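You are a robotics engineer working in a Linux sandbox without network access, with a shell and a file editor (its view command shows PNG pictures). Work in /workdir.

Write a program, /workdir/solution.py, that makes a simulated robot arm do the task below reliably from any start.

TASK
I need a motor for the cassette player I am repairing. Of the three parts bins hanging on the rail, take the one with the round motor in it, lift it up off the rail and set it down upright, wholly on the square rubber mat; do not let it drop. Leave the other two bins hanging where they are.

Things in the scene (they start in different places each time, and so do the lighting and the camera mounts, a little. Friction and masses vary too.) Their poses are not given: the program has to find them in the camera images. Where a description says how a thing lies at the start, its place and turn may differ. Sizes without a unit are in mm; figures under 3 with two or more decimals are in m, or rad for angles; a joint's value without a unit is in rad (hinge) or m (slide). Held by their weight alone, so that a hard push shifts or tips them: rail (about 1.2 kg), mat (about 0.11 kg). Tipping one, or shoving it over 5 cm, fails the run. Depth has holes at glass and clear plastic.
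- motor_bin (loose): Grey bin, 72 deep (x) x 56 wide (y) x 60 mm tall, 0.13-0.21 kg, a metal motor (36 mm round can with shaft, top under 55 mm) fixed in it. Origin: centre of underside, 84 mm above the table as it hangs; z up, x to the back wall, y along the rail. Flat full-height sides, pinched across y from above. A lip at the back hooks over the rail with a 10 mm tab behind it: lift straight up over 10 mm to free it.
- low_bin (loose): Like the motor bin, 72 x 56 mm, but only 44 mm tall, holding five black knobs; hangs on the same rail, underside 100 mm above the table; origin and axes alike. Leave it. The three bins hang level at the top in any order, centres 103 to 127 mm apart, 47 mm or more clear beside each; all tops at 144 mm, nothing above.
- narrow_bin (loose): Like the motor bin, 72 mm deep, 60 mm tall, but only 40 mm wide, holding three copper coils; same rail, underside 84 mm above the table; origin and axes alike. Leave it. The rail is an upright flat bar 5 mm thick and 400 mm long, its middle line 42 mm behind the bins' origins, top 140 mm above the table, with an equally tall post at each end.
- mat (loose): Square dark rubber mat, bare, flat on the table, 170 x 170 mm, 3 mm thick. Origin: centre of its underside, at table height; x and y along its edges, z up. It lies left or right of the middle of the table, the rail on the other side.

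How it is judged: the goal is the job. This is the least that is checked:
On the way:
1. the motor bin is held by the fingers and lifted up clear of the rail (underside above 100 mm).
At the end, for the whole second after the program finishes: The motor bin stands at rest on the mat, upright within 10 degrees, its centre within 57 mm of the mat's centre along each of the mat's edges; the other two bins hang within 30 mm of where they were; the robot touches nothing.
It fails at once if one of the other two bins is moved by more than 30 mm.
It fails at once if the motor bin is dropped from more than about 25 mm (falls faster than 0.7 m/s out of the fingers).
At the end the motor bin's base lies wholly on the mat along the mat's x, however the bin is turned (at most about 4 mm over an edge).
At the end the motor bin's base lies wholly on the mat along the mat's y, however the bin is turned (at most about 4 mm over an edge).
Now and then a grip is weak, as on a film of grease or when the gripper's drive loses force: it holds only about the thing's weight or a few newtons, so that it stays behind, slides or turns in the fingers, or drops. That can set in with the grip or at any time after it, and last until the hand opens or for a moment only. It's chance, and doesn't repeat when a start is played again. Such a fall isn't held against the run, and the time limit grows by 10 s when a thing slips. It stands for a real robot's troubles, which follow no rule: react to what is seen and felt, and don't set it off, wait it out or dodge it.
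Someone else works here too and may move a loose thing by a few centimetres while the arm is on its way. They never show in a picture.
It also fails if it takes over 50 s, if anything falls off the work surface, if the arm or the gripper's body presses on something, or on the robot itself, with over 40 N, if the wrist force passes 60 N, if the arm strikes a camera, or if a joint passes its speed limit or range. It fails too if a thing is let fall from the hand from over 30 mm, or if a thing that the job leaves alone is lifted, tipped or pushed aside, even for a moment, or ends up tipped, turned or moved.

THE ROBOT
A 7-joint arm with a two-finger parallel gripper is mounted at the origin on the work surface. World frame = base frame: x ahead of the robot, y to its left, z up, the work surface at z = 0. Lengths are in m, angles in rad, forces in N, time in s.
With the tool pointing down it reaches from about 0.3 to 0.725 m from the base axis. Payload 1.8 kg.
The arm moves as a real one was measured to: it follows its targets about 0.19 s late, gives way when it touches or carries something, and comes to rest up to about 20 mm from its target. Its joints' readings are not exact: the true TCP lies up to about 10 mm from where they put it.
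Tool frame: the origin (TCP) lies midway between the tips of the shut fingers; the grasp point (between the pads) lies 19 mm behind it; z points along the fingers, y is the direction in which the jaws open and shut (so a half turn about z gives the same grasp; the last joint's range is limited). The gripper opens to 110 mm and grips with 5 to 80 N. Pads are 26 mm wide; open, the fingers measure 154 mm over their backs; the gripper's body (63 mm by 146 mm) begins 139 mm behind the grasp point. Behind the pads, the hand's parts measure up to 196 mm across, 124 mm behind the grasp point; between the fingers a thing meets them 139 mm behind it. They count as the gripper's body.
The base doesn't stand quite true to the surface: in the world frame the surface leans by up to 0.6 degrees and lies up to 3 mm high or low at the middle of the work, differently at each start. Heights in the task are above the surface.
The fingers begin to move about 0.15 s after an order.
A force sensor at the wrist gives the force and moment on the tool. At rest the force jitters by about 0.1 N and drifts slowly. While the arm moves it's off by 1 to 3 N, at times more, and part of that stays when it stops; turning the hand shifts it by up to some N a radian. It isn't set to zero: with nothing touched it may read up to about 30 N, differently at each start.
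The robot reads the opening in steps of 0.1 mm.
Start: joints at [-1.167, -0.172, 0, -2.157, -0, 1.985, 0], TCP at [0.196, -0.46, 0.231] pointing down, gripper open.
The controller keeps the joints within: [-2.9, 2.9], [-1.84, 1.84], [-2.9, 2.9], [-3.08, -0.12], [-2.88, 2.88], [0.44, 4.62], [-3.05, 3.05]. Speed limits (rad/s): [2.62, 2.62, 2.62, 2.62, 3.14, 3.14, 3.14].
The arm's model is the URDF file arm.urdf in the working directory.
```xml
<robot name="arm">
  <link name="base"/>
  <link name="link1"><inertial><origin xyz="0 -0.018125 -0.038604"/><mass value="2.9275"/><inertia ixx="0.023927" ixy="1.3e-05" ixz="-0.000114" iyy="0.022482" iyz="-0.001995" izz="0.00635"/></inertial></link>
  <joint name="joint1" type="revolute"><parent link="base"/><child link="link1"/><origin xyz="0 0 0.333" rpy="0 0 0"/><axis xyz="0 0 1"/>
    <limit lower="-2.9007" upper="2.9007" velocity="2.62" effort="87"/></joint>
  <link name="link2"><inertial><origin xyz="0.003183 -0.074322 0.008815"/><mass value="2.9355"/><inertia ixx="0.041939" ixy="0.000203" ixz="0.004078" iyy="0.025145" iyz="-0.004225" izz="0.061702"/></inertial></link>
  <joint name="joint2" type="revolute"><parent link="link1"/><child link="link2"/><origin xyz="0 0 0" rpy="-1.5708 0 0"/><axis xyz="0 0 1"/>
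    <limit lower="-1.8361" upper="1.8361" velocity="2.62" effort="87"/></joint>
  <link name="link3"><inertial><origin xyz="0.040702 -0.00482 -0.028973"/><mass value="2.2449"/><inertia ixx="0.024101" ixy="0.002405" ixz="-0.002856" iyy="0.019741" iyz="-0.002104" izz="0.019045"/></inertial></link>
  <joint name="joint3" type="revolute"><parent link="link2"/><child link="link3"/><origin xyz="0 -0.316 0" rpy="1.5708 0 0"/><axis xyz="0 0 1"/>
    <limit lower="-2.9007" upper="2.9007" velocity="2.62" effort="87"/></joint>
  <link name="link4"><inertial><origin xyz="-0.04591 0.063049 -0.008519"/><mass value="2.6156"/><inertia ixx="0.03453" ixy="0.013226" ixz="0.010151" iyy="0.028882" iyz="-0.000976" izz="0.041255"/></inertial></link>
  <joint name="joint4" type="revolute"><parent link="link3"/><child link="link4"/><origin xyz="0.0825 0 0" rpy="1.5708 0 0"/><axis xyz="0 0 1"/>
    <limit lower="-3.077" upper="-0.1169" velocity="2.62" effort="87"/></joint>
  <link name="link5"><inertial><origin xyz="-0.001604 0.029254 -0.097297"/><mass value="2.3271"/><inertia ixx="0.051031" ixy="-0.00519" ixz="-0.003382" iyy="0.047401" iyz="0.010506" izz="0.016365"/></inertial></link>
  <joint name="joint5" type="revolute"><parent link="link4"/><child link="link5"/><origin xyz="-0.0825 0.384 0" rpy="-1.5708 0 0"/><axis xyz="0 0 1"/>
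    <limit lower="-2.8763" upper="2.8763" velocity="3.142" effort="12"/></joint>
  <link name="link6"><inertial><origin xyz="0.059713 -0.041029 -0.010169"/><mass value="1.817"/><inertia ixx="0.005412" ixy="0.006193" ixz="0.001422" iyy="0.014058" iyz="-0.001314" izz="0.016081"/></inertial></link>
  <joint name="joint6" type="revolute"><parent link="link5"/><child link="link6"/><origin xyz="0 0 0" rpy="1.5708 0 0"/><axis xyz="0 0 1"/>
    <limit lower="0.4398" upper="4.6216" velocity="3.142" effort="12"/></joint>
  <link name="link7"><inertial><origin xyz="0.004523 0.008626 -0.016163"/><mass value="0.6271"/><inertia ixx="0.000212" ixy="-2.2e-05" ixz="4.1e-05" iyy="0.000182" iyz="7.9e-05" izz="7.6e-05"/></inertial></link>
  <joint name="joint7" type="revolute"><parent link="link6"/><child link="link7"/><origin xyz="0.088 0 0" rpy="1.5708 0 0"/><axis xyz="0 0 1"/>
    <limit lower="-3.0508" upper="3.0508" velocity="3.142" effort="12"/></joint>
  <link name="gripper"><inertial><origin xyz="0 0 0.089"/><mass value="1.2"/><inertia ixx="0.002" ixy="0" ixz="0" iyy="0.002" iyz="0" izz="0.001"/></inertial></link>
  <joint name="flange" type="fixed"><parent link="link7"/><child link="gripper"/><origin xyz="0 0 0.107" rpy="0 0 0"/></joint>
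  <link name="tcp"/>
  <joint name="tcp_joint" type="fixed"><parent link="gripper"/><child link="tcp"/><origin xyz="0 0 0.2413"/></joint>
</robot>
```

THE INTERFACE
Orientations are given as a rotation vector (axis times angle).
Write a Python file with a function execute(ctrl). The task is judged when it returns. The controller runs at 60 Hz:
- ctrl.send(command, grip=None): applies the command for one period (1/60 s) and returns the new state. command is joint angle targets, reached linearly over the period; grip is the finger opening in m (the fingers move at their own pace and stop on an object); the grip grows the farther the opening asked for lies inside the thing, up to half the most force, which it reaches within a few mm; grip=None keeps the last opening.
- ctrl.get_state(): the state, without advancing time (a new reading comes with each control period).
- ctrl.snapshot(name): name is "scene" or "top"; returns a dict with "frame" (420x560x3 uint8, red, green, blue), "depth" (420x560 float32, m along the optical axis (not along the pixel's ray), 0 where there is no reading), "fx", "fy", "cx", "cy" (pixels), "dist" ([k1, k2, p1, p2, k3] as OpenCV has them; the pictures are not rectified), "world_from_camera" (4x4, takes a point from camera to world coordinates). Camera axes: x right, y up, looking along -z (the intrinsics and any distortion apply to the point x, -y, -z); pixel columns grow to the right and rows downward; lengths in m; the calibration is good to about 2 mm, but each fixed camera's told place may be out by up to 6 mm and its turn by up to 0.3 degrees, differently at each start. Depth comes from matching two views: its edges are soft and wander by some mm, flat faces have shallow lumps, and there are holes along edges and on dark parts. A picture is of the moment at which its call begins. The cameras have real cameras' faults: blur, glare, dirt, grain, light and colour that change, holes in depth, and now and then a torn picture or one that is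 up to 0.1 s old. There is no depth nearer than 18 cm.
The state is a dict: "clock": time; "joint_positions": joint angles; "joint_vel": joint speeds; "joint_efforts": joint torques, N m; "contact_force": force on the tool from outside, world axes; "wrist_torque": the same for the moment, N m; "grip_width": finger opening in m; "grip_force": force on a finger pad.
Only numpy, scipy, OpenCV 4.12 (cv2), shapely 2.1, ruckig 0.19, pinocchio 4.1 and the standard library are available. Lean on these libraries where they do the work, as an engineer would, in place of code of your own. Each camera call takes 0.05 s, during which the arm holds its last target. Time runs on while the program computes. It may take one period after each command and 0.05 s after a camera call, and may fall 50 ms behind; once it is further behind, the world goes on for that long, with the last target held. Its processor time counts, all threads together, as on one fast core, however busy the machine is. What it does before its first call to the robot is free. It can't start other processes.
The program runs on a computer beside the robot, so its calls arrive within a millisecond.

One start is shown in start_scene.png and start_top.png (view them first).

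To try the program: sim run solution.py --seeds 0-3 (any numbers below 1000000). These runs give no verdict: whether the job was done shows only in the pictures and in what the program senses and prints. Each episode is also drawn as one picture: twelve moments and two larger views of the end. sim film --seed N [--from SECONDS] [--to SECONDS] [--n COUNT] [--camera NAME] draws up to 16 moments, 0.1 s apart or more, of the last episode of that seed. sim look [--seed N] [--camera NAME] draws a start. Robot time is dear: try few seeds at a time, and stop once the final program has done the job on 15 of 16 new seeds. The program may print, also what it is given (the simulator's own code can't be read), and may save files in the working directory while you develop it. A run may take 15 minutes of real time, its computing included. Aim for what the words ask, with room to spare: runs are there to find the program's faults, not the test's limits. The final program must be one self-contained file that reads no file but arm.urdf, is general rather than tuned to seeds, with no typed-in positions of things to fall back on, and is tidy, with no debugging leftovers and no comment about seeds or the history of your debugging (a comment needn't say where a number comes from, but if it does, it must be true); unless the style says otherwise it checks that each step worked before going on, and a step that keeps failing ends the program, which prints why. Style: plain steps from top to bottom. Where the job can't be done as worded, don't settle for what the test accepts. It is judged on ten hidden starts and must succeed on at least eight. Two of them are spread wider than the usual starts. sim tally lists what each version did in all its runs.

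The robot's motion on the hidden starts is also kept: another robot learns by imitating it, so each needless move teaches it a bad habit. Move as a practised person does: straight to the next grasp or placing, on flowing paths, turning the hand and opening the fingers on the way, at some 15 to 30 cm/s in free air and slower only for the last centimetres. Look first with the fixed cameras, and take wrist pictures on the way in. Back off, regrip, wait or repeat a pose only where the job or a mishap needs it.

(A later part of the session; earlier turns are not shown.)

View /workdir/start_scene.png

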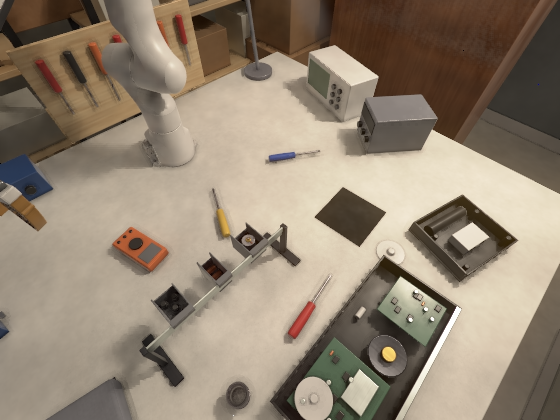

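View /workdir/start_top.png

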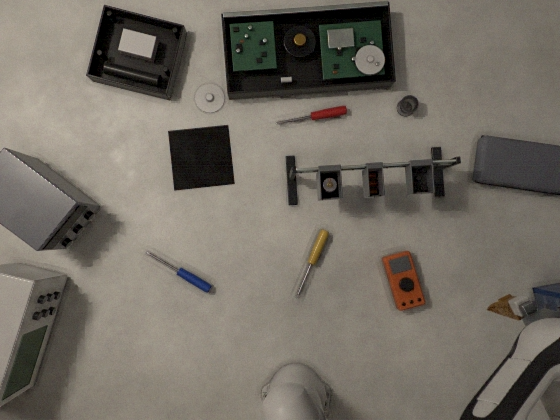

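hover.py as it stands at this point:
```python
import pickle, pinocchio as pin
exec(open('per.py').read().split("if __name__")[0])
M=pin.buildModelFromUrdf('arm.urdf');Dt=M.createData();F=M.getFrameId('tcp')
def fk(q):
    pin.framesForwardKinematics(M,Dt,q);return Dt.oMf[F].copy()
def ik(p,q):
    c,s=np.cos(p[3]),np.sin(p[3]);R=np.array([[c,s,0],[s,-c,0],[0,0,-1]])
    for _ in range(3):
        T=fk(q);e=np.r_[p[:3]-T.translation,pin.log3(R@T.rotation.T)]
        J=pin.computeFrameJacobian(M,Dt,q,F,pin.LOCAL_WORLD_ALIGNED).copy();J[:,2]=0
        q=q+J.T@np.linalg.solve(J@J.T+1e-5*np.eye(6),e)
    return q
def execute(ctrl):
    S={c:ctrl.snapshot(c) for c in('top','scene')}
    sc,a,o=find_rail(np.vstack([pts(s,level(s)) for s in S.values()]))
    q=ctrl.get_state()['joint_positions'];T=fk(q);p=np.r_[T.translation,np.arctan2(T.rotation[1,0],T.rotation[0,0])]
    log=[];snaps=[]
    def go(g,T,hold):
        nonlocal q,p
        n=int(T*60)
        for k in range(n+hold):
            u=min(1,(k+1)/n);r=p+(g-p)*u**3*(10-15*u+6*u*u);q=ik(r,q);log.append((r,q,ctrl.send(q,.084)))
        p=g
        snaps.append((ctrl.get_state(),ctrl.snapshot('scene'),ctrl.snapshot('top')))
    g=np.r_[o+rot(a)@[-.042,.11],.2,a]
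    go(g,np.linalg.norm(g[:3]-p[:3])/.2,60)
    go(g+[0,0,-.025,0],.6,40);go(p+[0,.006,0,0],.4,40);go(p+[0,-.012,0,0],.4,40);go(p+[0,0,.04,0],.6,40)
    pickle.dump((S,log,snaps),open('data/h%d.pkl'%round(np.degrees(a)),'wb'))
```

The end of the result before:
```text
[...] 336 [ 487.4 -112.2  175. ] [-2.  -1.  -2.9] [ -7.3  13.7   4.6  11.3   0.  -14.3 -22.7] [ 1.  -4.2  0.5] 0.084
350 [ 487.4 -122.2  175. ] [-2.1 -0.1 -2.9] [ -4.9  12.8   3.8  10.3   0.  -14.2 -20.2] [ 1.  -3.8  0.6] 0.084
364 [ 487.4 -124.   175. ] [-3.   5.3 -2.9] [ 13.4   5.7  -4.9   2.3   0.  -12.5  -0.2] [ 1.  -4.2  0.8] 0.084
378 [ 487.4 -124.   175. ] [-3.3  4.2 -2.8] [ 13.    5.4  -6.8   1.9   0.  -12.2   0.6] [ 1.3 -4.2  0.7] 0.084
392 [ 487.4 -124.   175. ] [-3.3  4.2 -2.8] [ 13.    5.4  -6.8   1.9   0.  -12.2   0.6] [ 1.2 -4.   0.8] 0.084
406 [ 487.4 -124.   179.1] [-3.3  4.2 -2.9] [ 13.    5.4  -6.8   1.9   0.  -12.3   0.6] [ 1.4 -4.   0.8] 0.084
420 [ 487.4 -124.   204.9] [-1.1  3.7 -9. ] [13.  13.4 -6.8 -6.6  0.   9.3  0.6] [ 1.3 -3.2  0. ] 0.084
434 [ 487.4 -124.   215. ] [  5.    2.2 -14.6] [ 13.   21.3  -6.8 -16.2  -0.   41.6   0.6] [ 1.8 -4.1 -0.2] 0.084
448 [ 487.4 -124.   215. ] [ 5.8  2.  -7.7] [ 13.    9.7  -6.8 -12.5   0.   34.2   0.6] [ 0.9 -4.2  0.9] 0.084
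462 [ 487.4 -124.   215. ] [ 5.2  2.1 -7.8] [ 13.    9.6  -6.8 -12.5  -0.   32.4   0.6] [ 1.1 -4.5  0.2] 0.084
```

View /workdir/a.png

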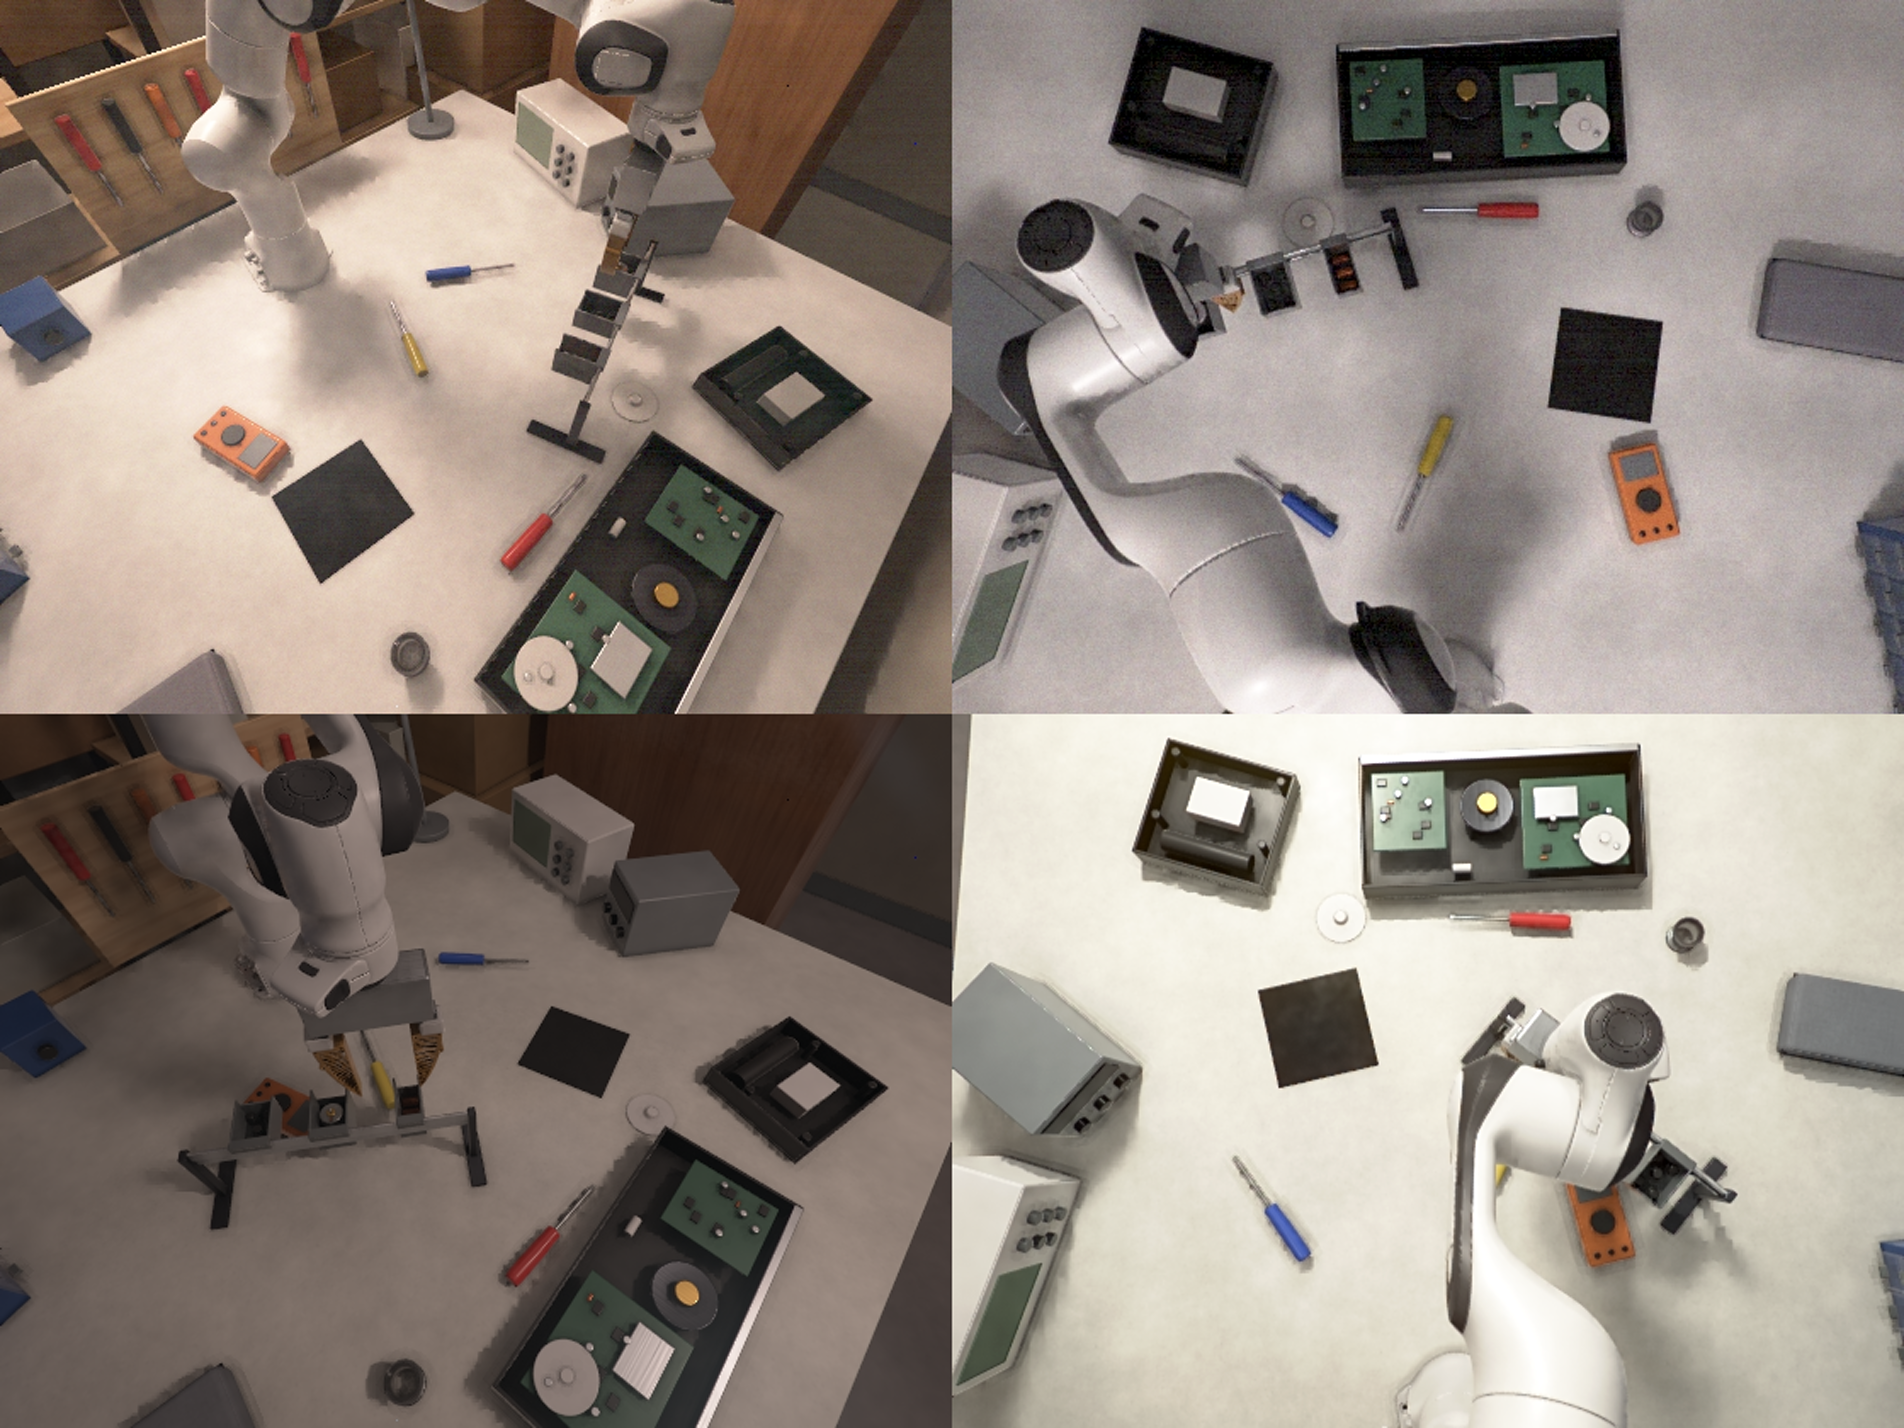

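```bash
cd /workdir; cat > an2.py <<'E'
from hover import *
rows=[]
for n in('18','-39'):
    S,log,snaps=pickle.load(open(f'data/h{n}.pkl','rb'))
    im=np.zeros((800,1800,3),np.uint8)
    for x in range(-100,101,20):
        for o in(450,1350):cv2.line(im,(o+x*4,0),(o+x*4,800),(60,60,60) if x else (120,120,120))
    for z in range(0,200,20):cv2.line(im,(0,780-z*4),(1800,780-z*4),(60,60,60))
    for st,sc,tp in snaps:
        T=fk(st['joint_positions'])
        for s,col in((sc,(0,255,255)),(tp,(255,150,0))):
            P=cloud(s)[s['depth']>0];L=(P-T.translation)@T.rotation
            for l in L[(abs(L[:,:2])<.11).all(1)&(L[:,2]<.005)&(L[:,2]>-.195)]:
                cv2.circle(im,(int(450+l[1]*4000),int(780+l[2]*4000)),1,col,-1);cv2.circle(im,(int(1350+l[0]*4000),int(780+l[2]*4000)),1,col,-1)
    rows.append(im)
cv2.imwrite('a.png',np.vstack(rows))
cv2.imwrite('b.png',cv2.resize(cv2.convertScaleAbs(snaps[1][1]['frame'][120:270,140:300,::-1],alpha=2),None,fx=6,fy=6,interpolation=cv2.INTER_CUBIC))
E
python3 an2.py
```

View /workdir/a.png

View /workdir/b.png

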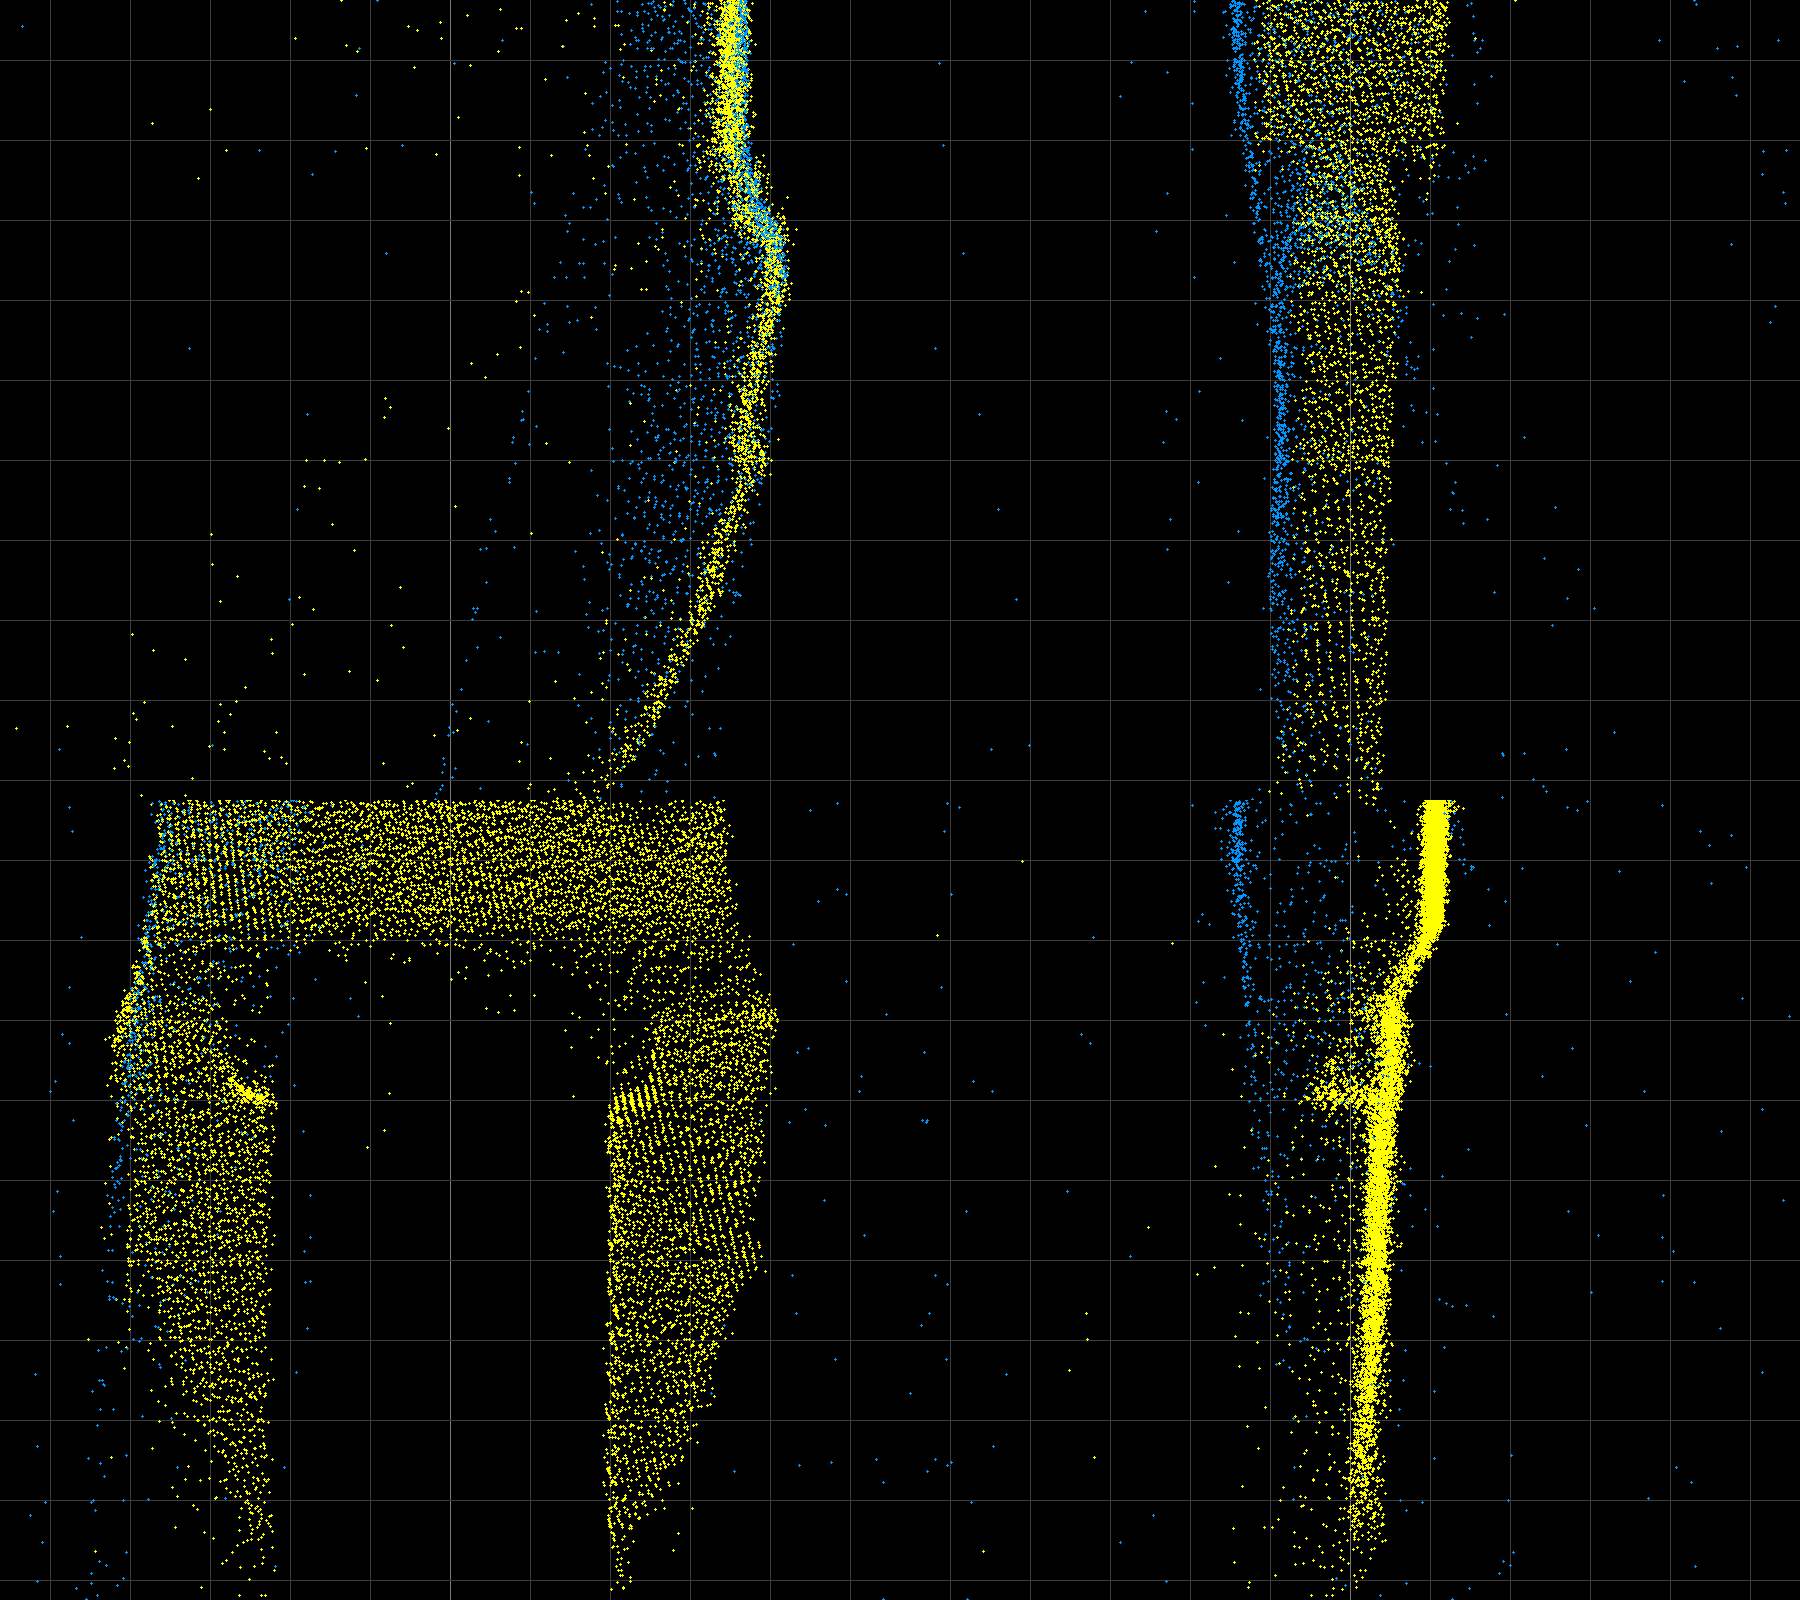

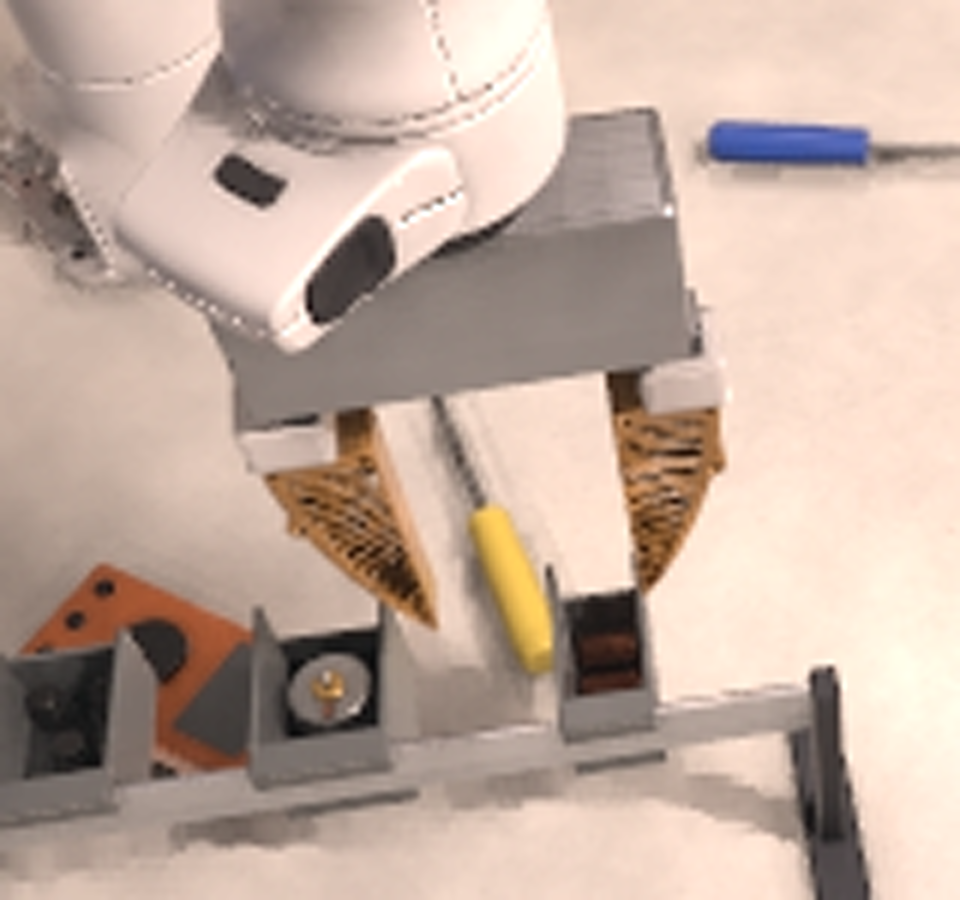

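```bash
cd /workdir; cat > idn.py <<'E'
from hover import *
np.set_printoptions(precision=2,suppress=True,linewidth=170)
for d in range(0,8):
  A=[];b=[];V=[];TT=[]
  for n in('18','-39'):
    S,log,snaps=pickle.load(open(f'data/h{n}.pkl','rb'))
    for k in range(10,len(log)):
        s=log[k][2];q=s['joint_positions'];v=s['joint_vel'];e=log[k-d][1]-q
        J=pin.computeFrameJacobian(M,Dt,q,F,pin.LOCAL_WORLD_ALIGNED).copy()
        Jf=pin.computeFrameJacobian(M,Dt,q,M.getFrameId('gripper'),pin.LOCAL_WORLD_ALIGNED).copy()
        t=s['joint_efforts']-pin.computeGeneralizedGravity(M,Dt,q)
        B=[J[:3].T@J[:3],Jf[:3].T@Jf[:3],J[3:].T@J[3:]]
        A.append(np.c_[np.diag(e),np.array([m@e for m in B]).T,-np.diag(v),-np.array([m@v for m in B]).T,np.eye(7)]);b.append(t);V.append(v)
  T=np.array(b);V=np.array(V);A=np.vstack(A);b=np.hstack(b);x=np.linalg.lstsq(A,b,rcond=None)[0];print(d,(b-A@x).std().round(3),b.std().round(3),x)
for j in range(7):print(j,[np.median(T[m,j]).round(2) if m.any() else None for m in (V[:,j]<-.2,(V[:,j]<-.02)&(V[:,j]>-.2),(V[:,j]>.02)&(V[:,j]<.2),V[:,j]>.2)])
for k in range(392,450,2):print(k,log[k][0][2].round(4),fk(log[k][2]['joint_positions']).translation*1e3,log[k][2]['joint_vel'])
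E
python3 idn.py
```

```text
0 0.222 0.999 [  35.45   19.9    20.38   24.81 -135.89   22.79   13.48  -57.08  273.81   10.04    7.54    4.45    2.38    6.75  -16.45    2.13    1.98  -14.46   44.46    1.88   -0.34
   -0.74   -0.34    0.38   -0.05    0.1     0.03]
1 0.183 0.999 [  39.11   21.31   25.83   25.98 -199.14   23.28   12.54  -47.72  301.33   11.51    7.55    4.76    3.18    6.79  -13.81    2.3     1.68  -11.28   44.15    1.98   -0.31
   -0.61   -0.31    0.28   -0.04    0.07    0.03]
2 0.142 0.999 [  42.04   22.8    32.49   26.7  -211.9    23.63   11.36  -36.45  331.95   13.13    7.31    5.08    3.95    6.68  -10.49    2.37    1.35   -7.99   43.36    2.05   -0.29
   -0.47   -0.28    0.17   -0.02    0.03    0.03]
3 0.103 0.999 [  43.78   24.48   40.31   26.86 -165.62   23.82   10.06  -23.9   364.42   14.79    6.79    5.42    4.54    6.41   -6.55    2.33    1.04   -4.82   41.8     2.07   -0.26
   -0.31   -0.24    0.06   -0.01   -0.01    0.02]
4 0.079 0.999 [ 44.    26.47  48.96  26.4  -59.21  23.9    8.79 -10.93 396.03  16.33   6.01   5.78   4.78   5.98  -2.21   2.17   0.76  -2.01  39.13   2.02  -0.24  -0.16  -0.19  -0.05
   0.01  -0.04   0.02]
5 0.093 0.999 [ 42.74  28.79  57.7   25.36  96.99  23.91   7.74   1.44 422.89  17.56   5.06   6.12   4.48   5.41   2.16   1.88   0.52   0.23  35.05   1.87  -0.22  -0.02  -0.15  -0.14
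   0.03  -0.07   0.02]
6 0.136 0.999 [ 40.47  31.27  65.56  23.88 280.47  23.86   7.07  12.23 440.9   18.33   4.07   6.35   3.55   4.74   6.09   1.49   0.34   1.74  29.49   1.64  -0.2    0.08  -0.12  -0.2
   0.04  -0.1    0.02]
7 0.187 0.999 [ 37.98  33.52  71.57  22.2  461.05  23.76   6.83  20.71 447.23  18.6    3.15   6.38   2.     4.02   9.18   1.02   0.2    2.5   22.69   1.34  -0.19   0.14  -0.09  -0.22
   0.05  -0.11   0.02]
0 [None, None, np.float64(-0.11), np.float64(-0.03)]
1 [np.float64(-2.67), np.float64(-3.27), np.float64(-1.15), np.float64(-0.85)]
2 [None, np.float64(-0.96), None, None]
3 [np.float64(0.0), np.float64(0.05), np.float64(2.05), np.float64(1.95)]
4 [None, None, None, None]
5 [np.float64(-0.85), np.float64(-0.86), np.float64(0.61), None]
6 [None, np.float64(-0.52), np.float64(0.55), np.float64(0.57)]
392 0.175 [ 484.09 -119.79  172.16] [-0.  0. -0.  0. -0.  0.  0.]
394 0.175 [ 484.07 -119.79  172.15] [ 0. -0.  0.  0. -0.  0. -0.]
396 0.175 [ 484.07 -119.79  172.15] [-0.  0. -0. -0. -0. -0. -0.]
398 0.175 [ 484.08 -119.79  172.16] [-0. -0.  0.  0.  0. -0.  0.]
400 0.1752 [ 484.08 -119.8   172.16] [ 0.  0. -0.  0. -0. -0.  0.]
402 0.1759 [ 484.07 -119.79  172.15] [-0.  0.  0.  0. -0. -0. -0.]
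404 0.1771 [ 484.06 -119.81  172.15] [ 0.  0. -0.  0.  0. -0.  0.]
406 0.1791 [ 484.07 -119.79  172.15] [ 0. -0.  0.  0. -0.  0.  0.]
408 0.1818 [ 484.09 -119.8   172.16] [ 0. -0. -0. -0. -0. -0.  0.]
410 0.1851 [ 484.07 -119.78  172.14] [-0.  0. -0. -0.  0.  0. -0.]
412 0.1889 [ 484.07 -119.8   172.14] [ 0. -0.  0.  0.  0. -0.  0.]
414 0.1929 [ 484.14 -119.82  172.21] [-0.    0.   -0.    0.01 -0.   -0.   -0.  ]
416 0.1971 [ 484.47 -119.88  172.54] [-0.   -0.    0.    0.03  0.   -0.   -0.  ]
418 0.2011 [ 485.15 -120.06  173.23] [ 0.   -0.01 -0.    0.05 -0.   -0.   -0.  ]
420 0.2049 [ 486.22 -120.32  174.42] [ 0.   -0.02  0.    0.08 -0.   -0.   -0.  ]
422 0.2082 [ 487.61 -120.66  176.16] [ 0.   -0.03  0.    0.11 -0.   -0.04 -0.  ]
424 0.2109 [ 488.85 -120.96  178.45] [ 0.   -0.05  0.    0.14  0.   -0.11 -0.  ]
426 0.2129 [ 489.84 -121.21  181.23] [-0.   -0.06 -0.    0.16  0.   -0.17  0.  ]
428 0.2141 [ 490.64 -121.41  184.42] [ 0.   -0.08 -0.    0.17 -0.   -0.2   0.  ]
430 0.2148 [ 491.32 -121.58  187.92] [-0.   -0.09 -0.    0.17 -0.   -0.22  0.  ]
432 0.215 [ 491.87 -121.71  191.48] [ 0.   -0.1   0.    0.17  0.   -0.21  0.  ]
434 0.215 [ 492.34 -121.85  194.96] [ 0.   -0.1   0.    0.15  0.   -0.2  -0.  ]
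436 0.215 [ 492.75 -121.93  198.19] [-0.   -0.1   0.    0.12 -0.   -0.16 -0.  ]
438 0.215 [ 493.05 -122.03  201.  ] [ 0.   -0.09 -0.    0.09 -0.   -0.13 -0.  ]
440 0.215 [ 493.26 -122.05  203.29] [ 0.   -0.08  0.    0.06  0.   -0.1   0.  ]
442 0.215 [ 493.35 -122.08  205.04] [-0.   -0.07  0.    0.04  0.   -0.07 -0.  ]
444 0.215 [ 493.34 -122.07  206.24] [ 0.   -0.05  0.    0.02  0.   -0.05  0.  ]
446 0.215 [ 493.24 -122.04  206.94] [ 0.   -0.03 -0.    0.   -0.   -0.02 -0.  ]
448 0.215 [ 493.12 -122.02  207.28] [ 0.   -0.01  0.    0.    0.   -0.02  0.  ]
```

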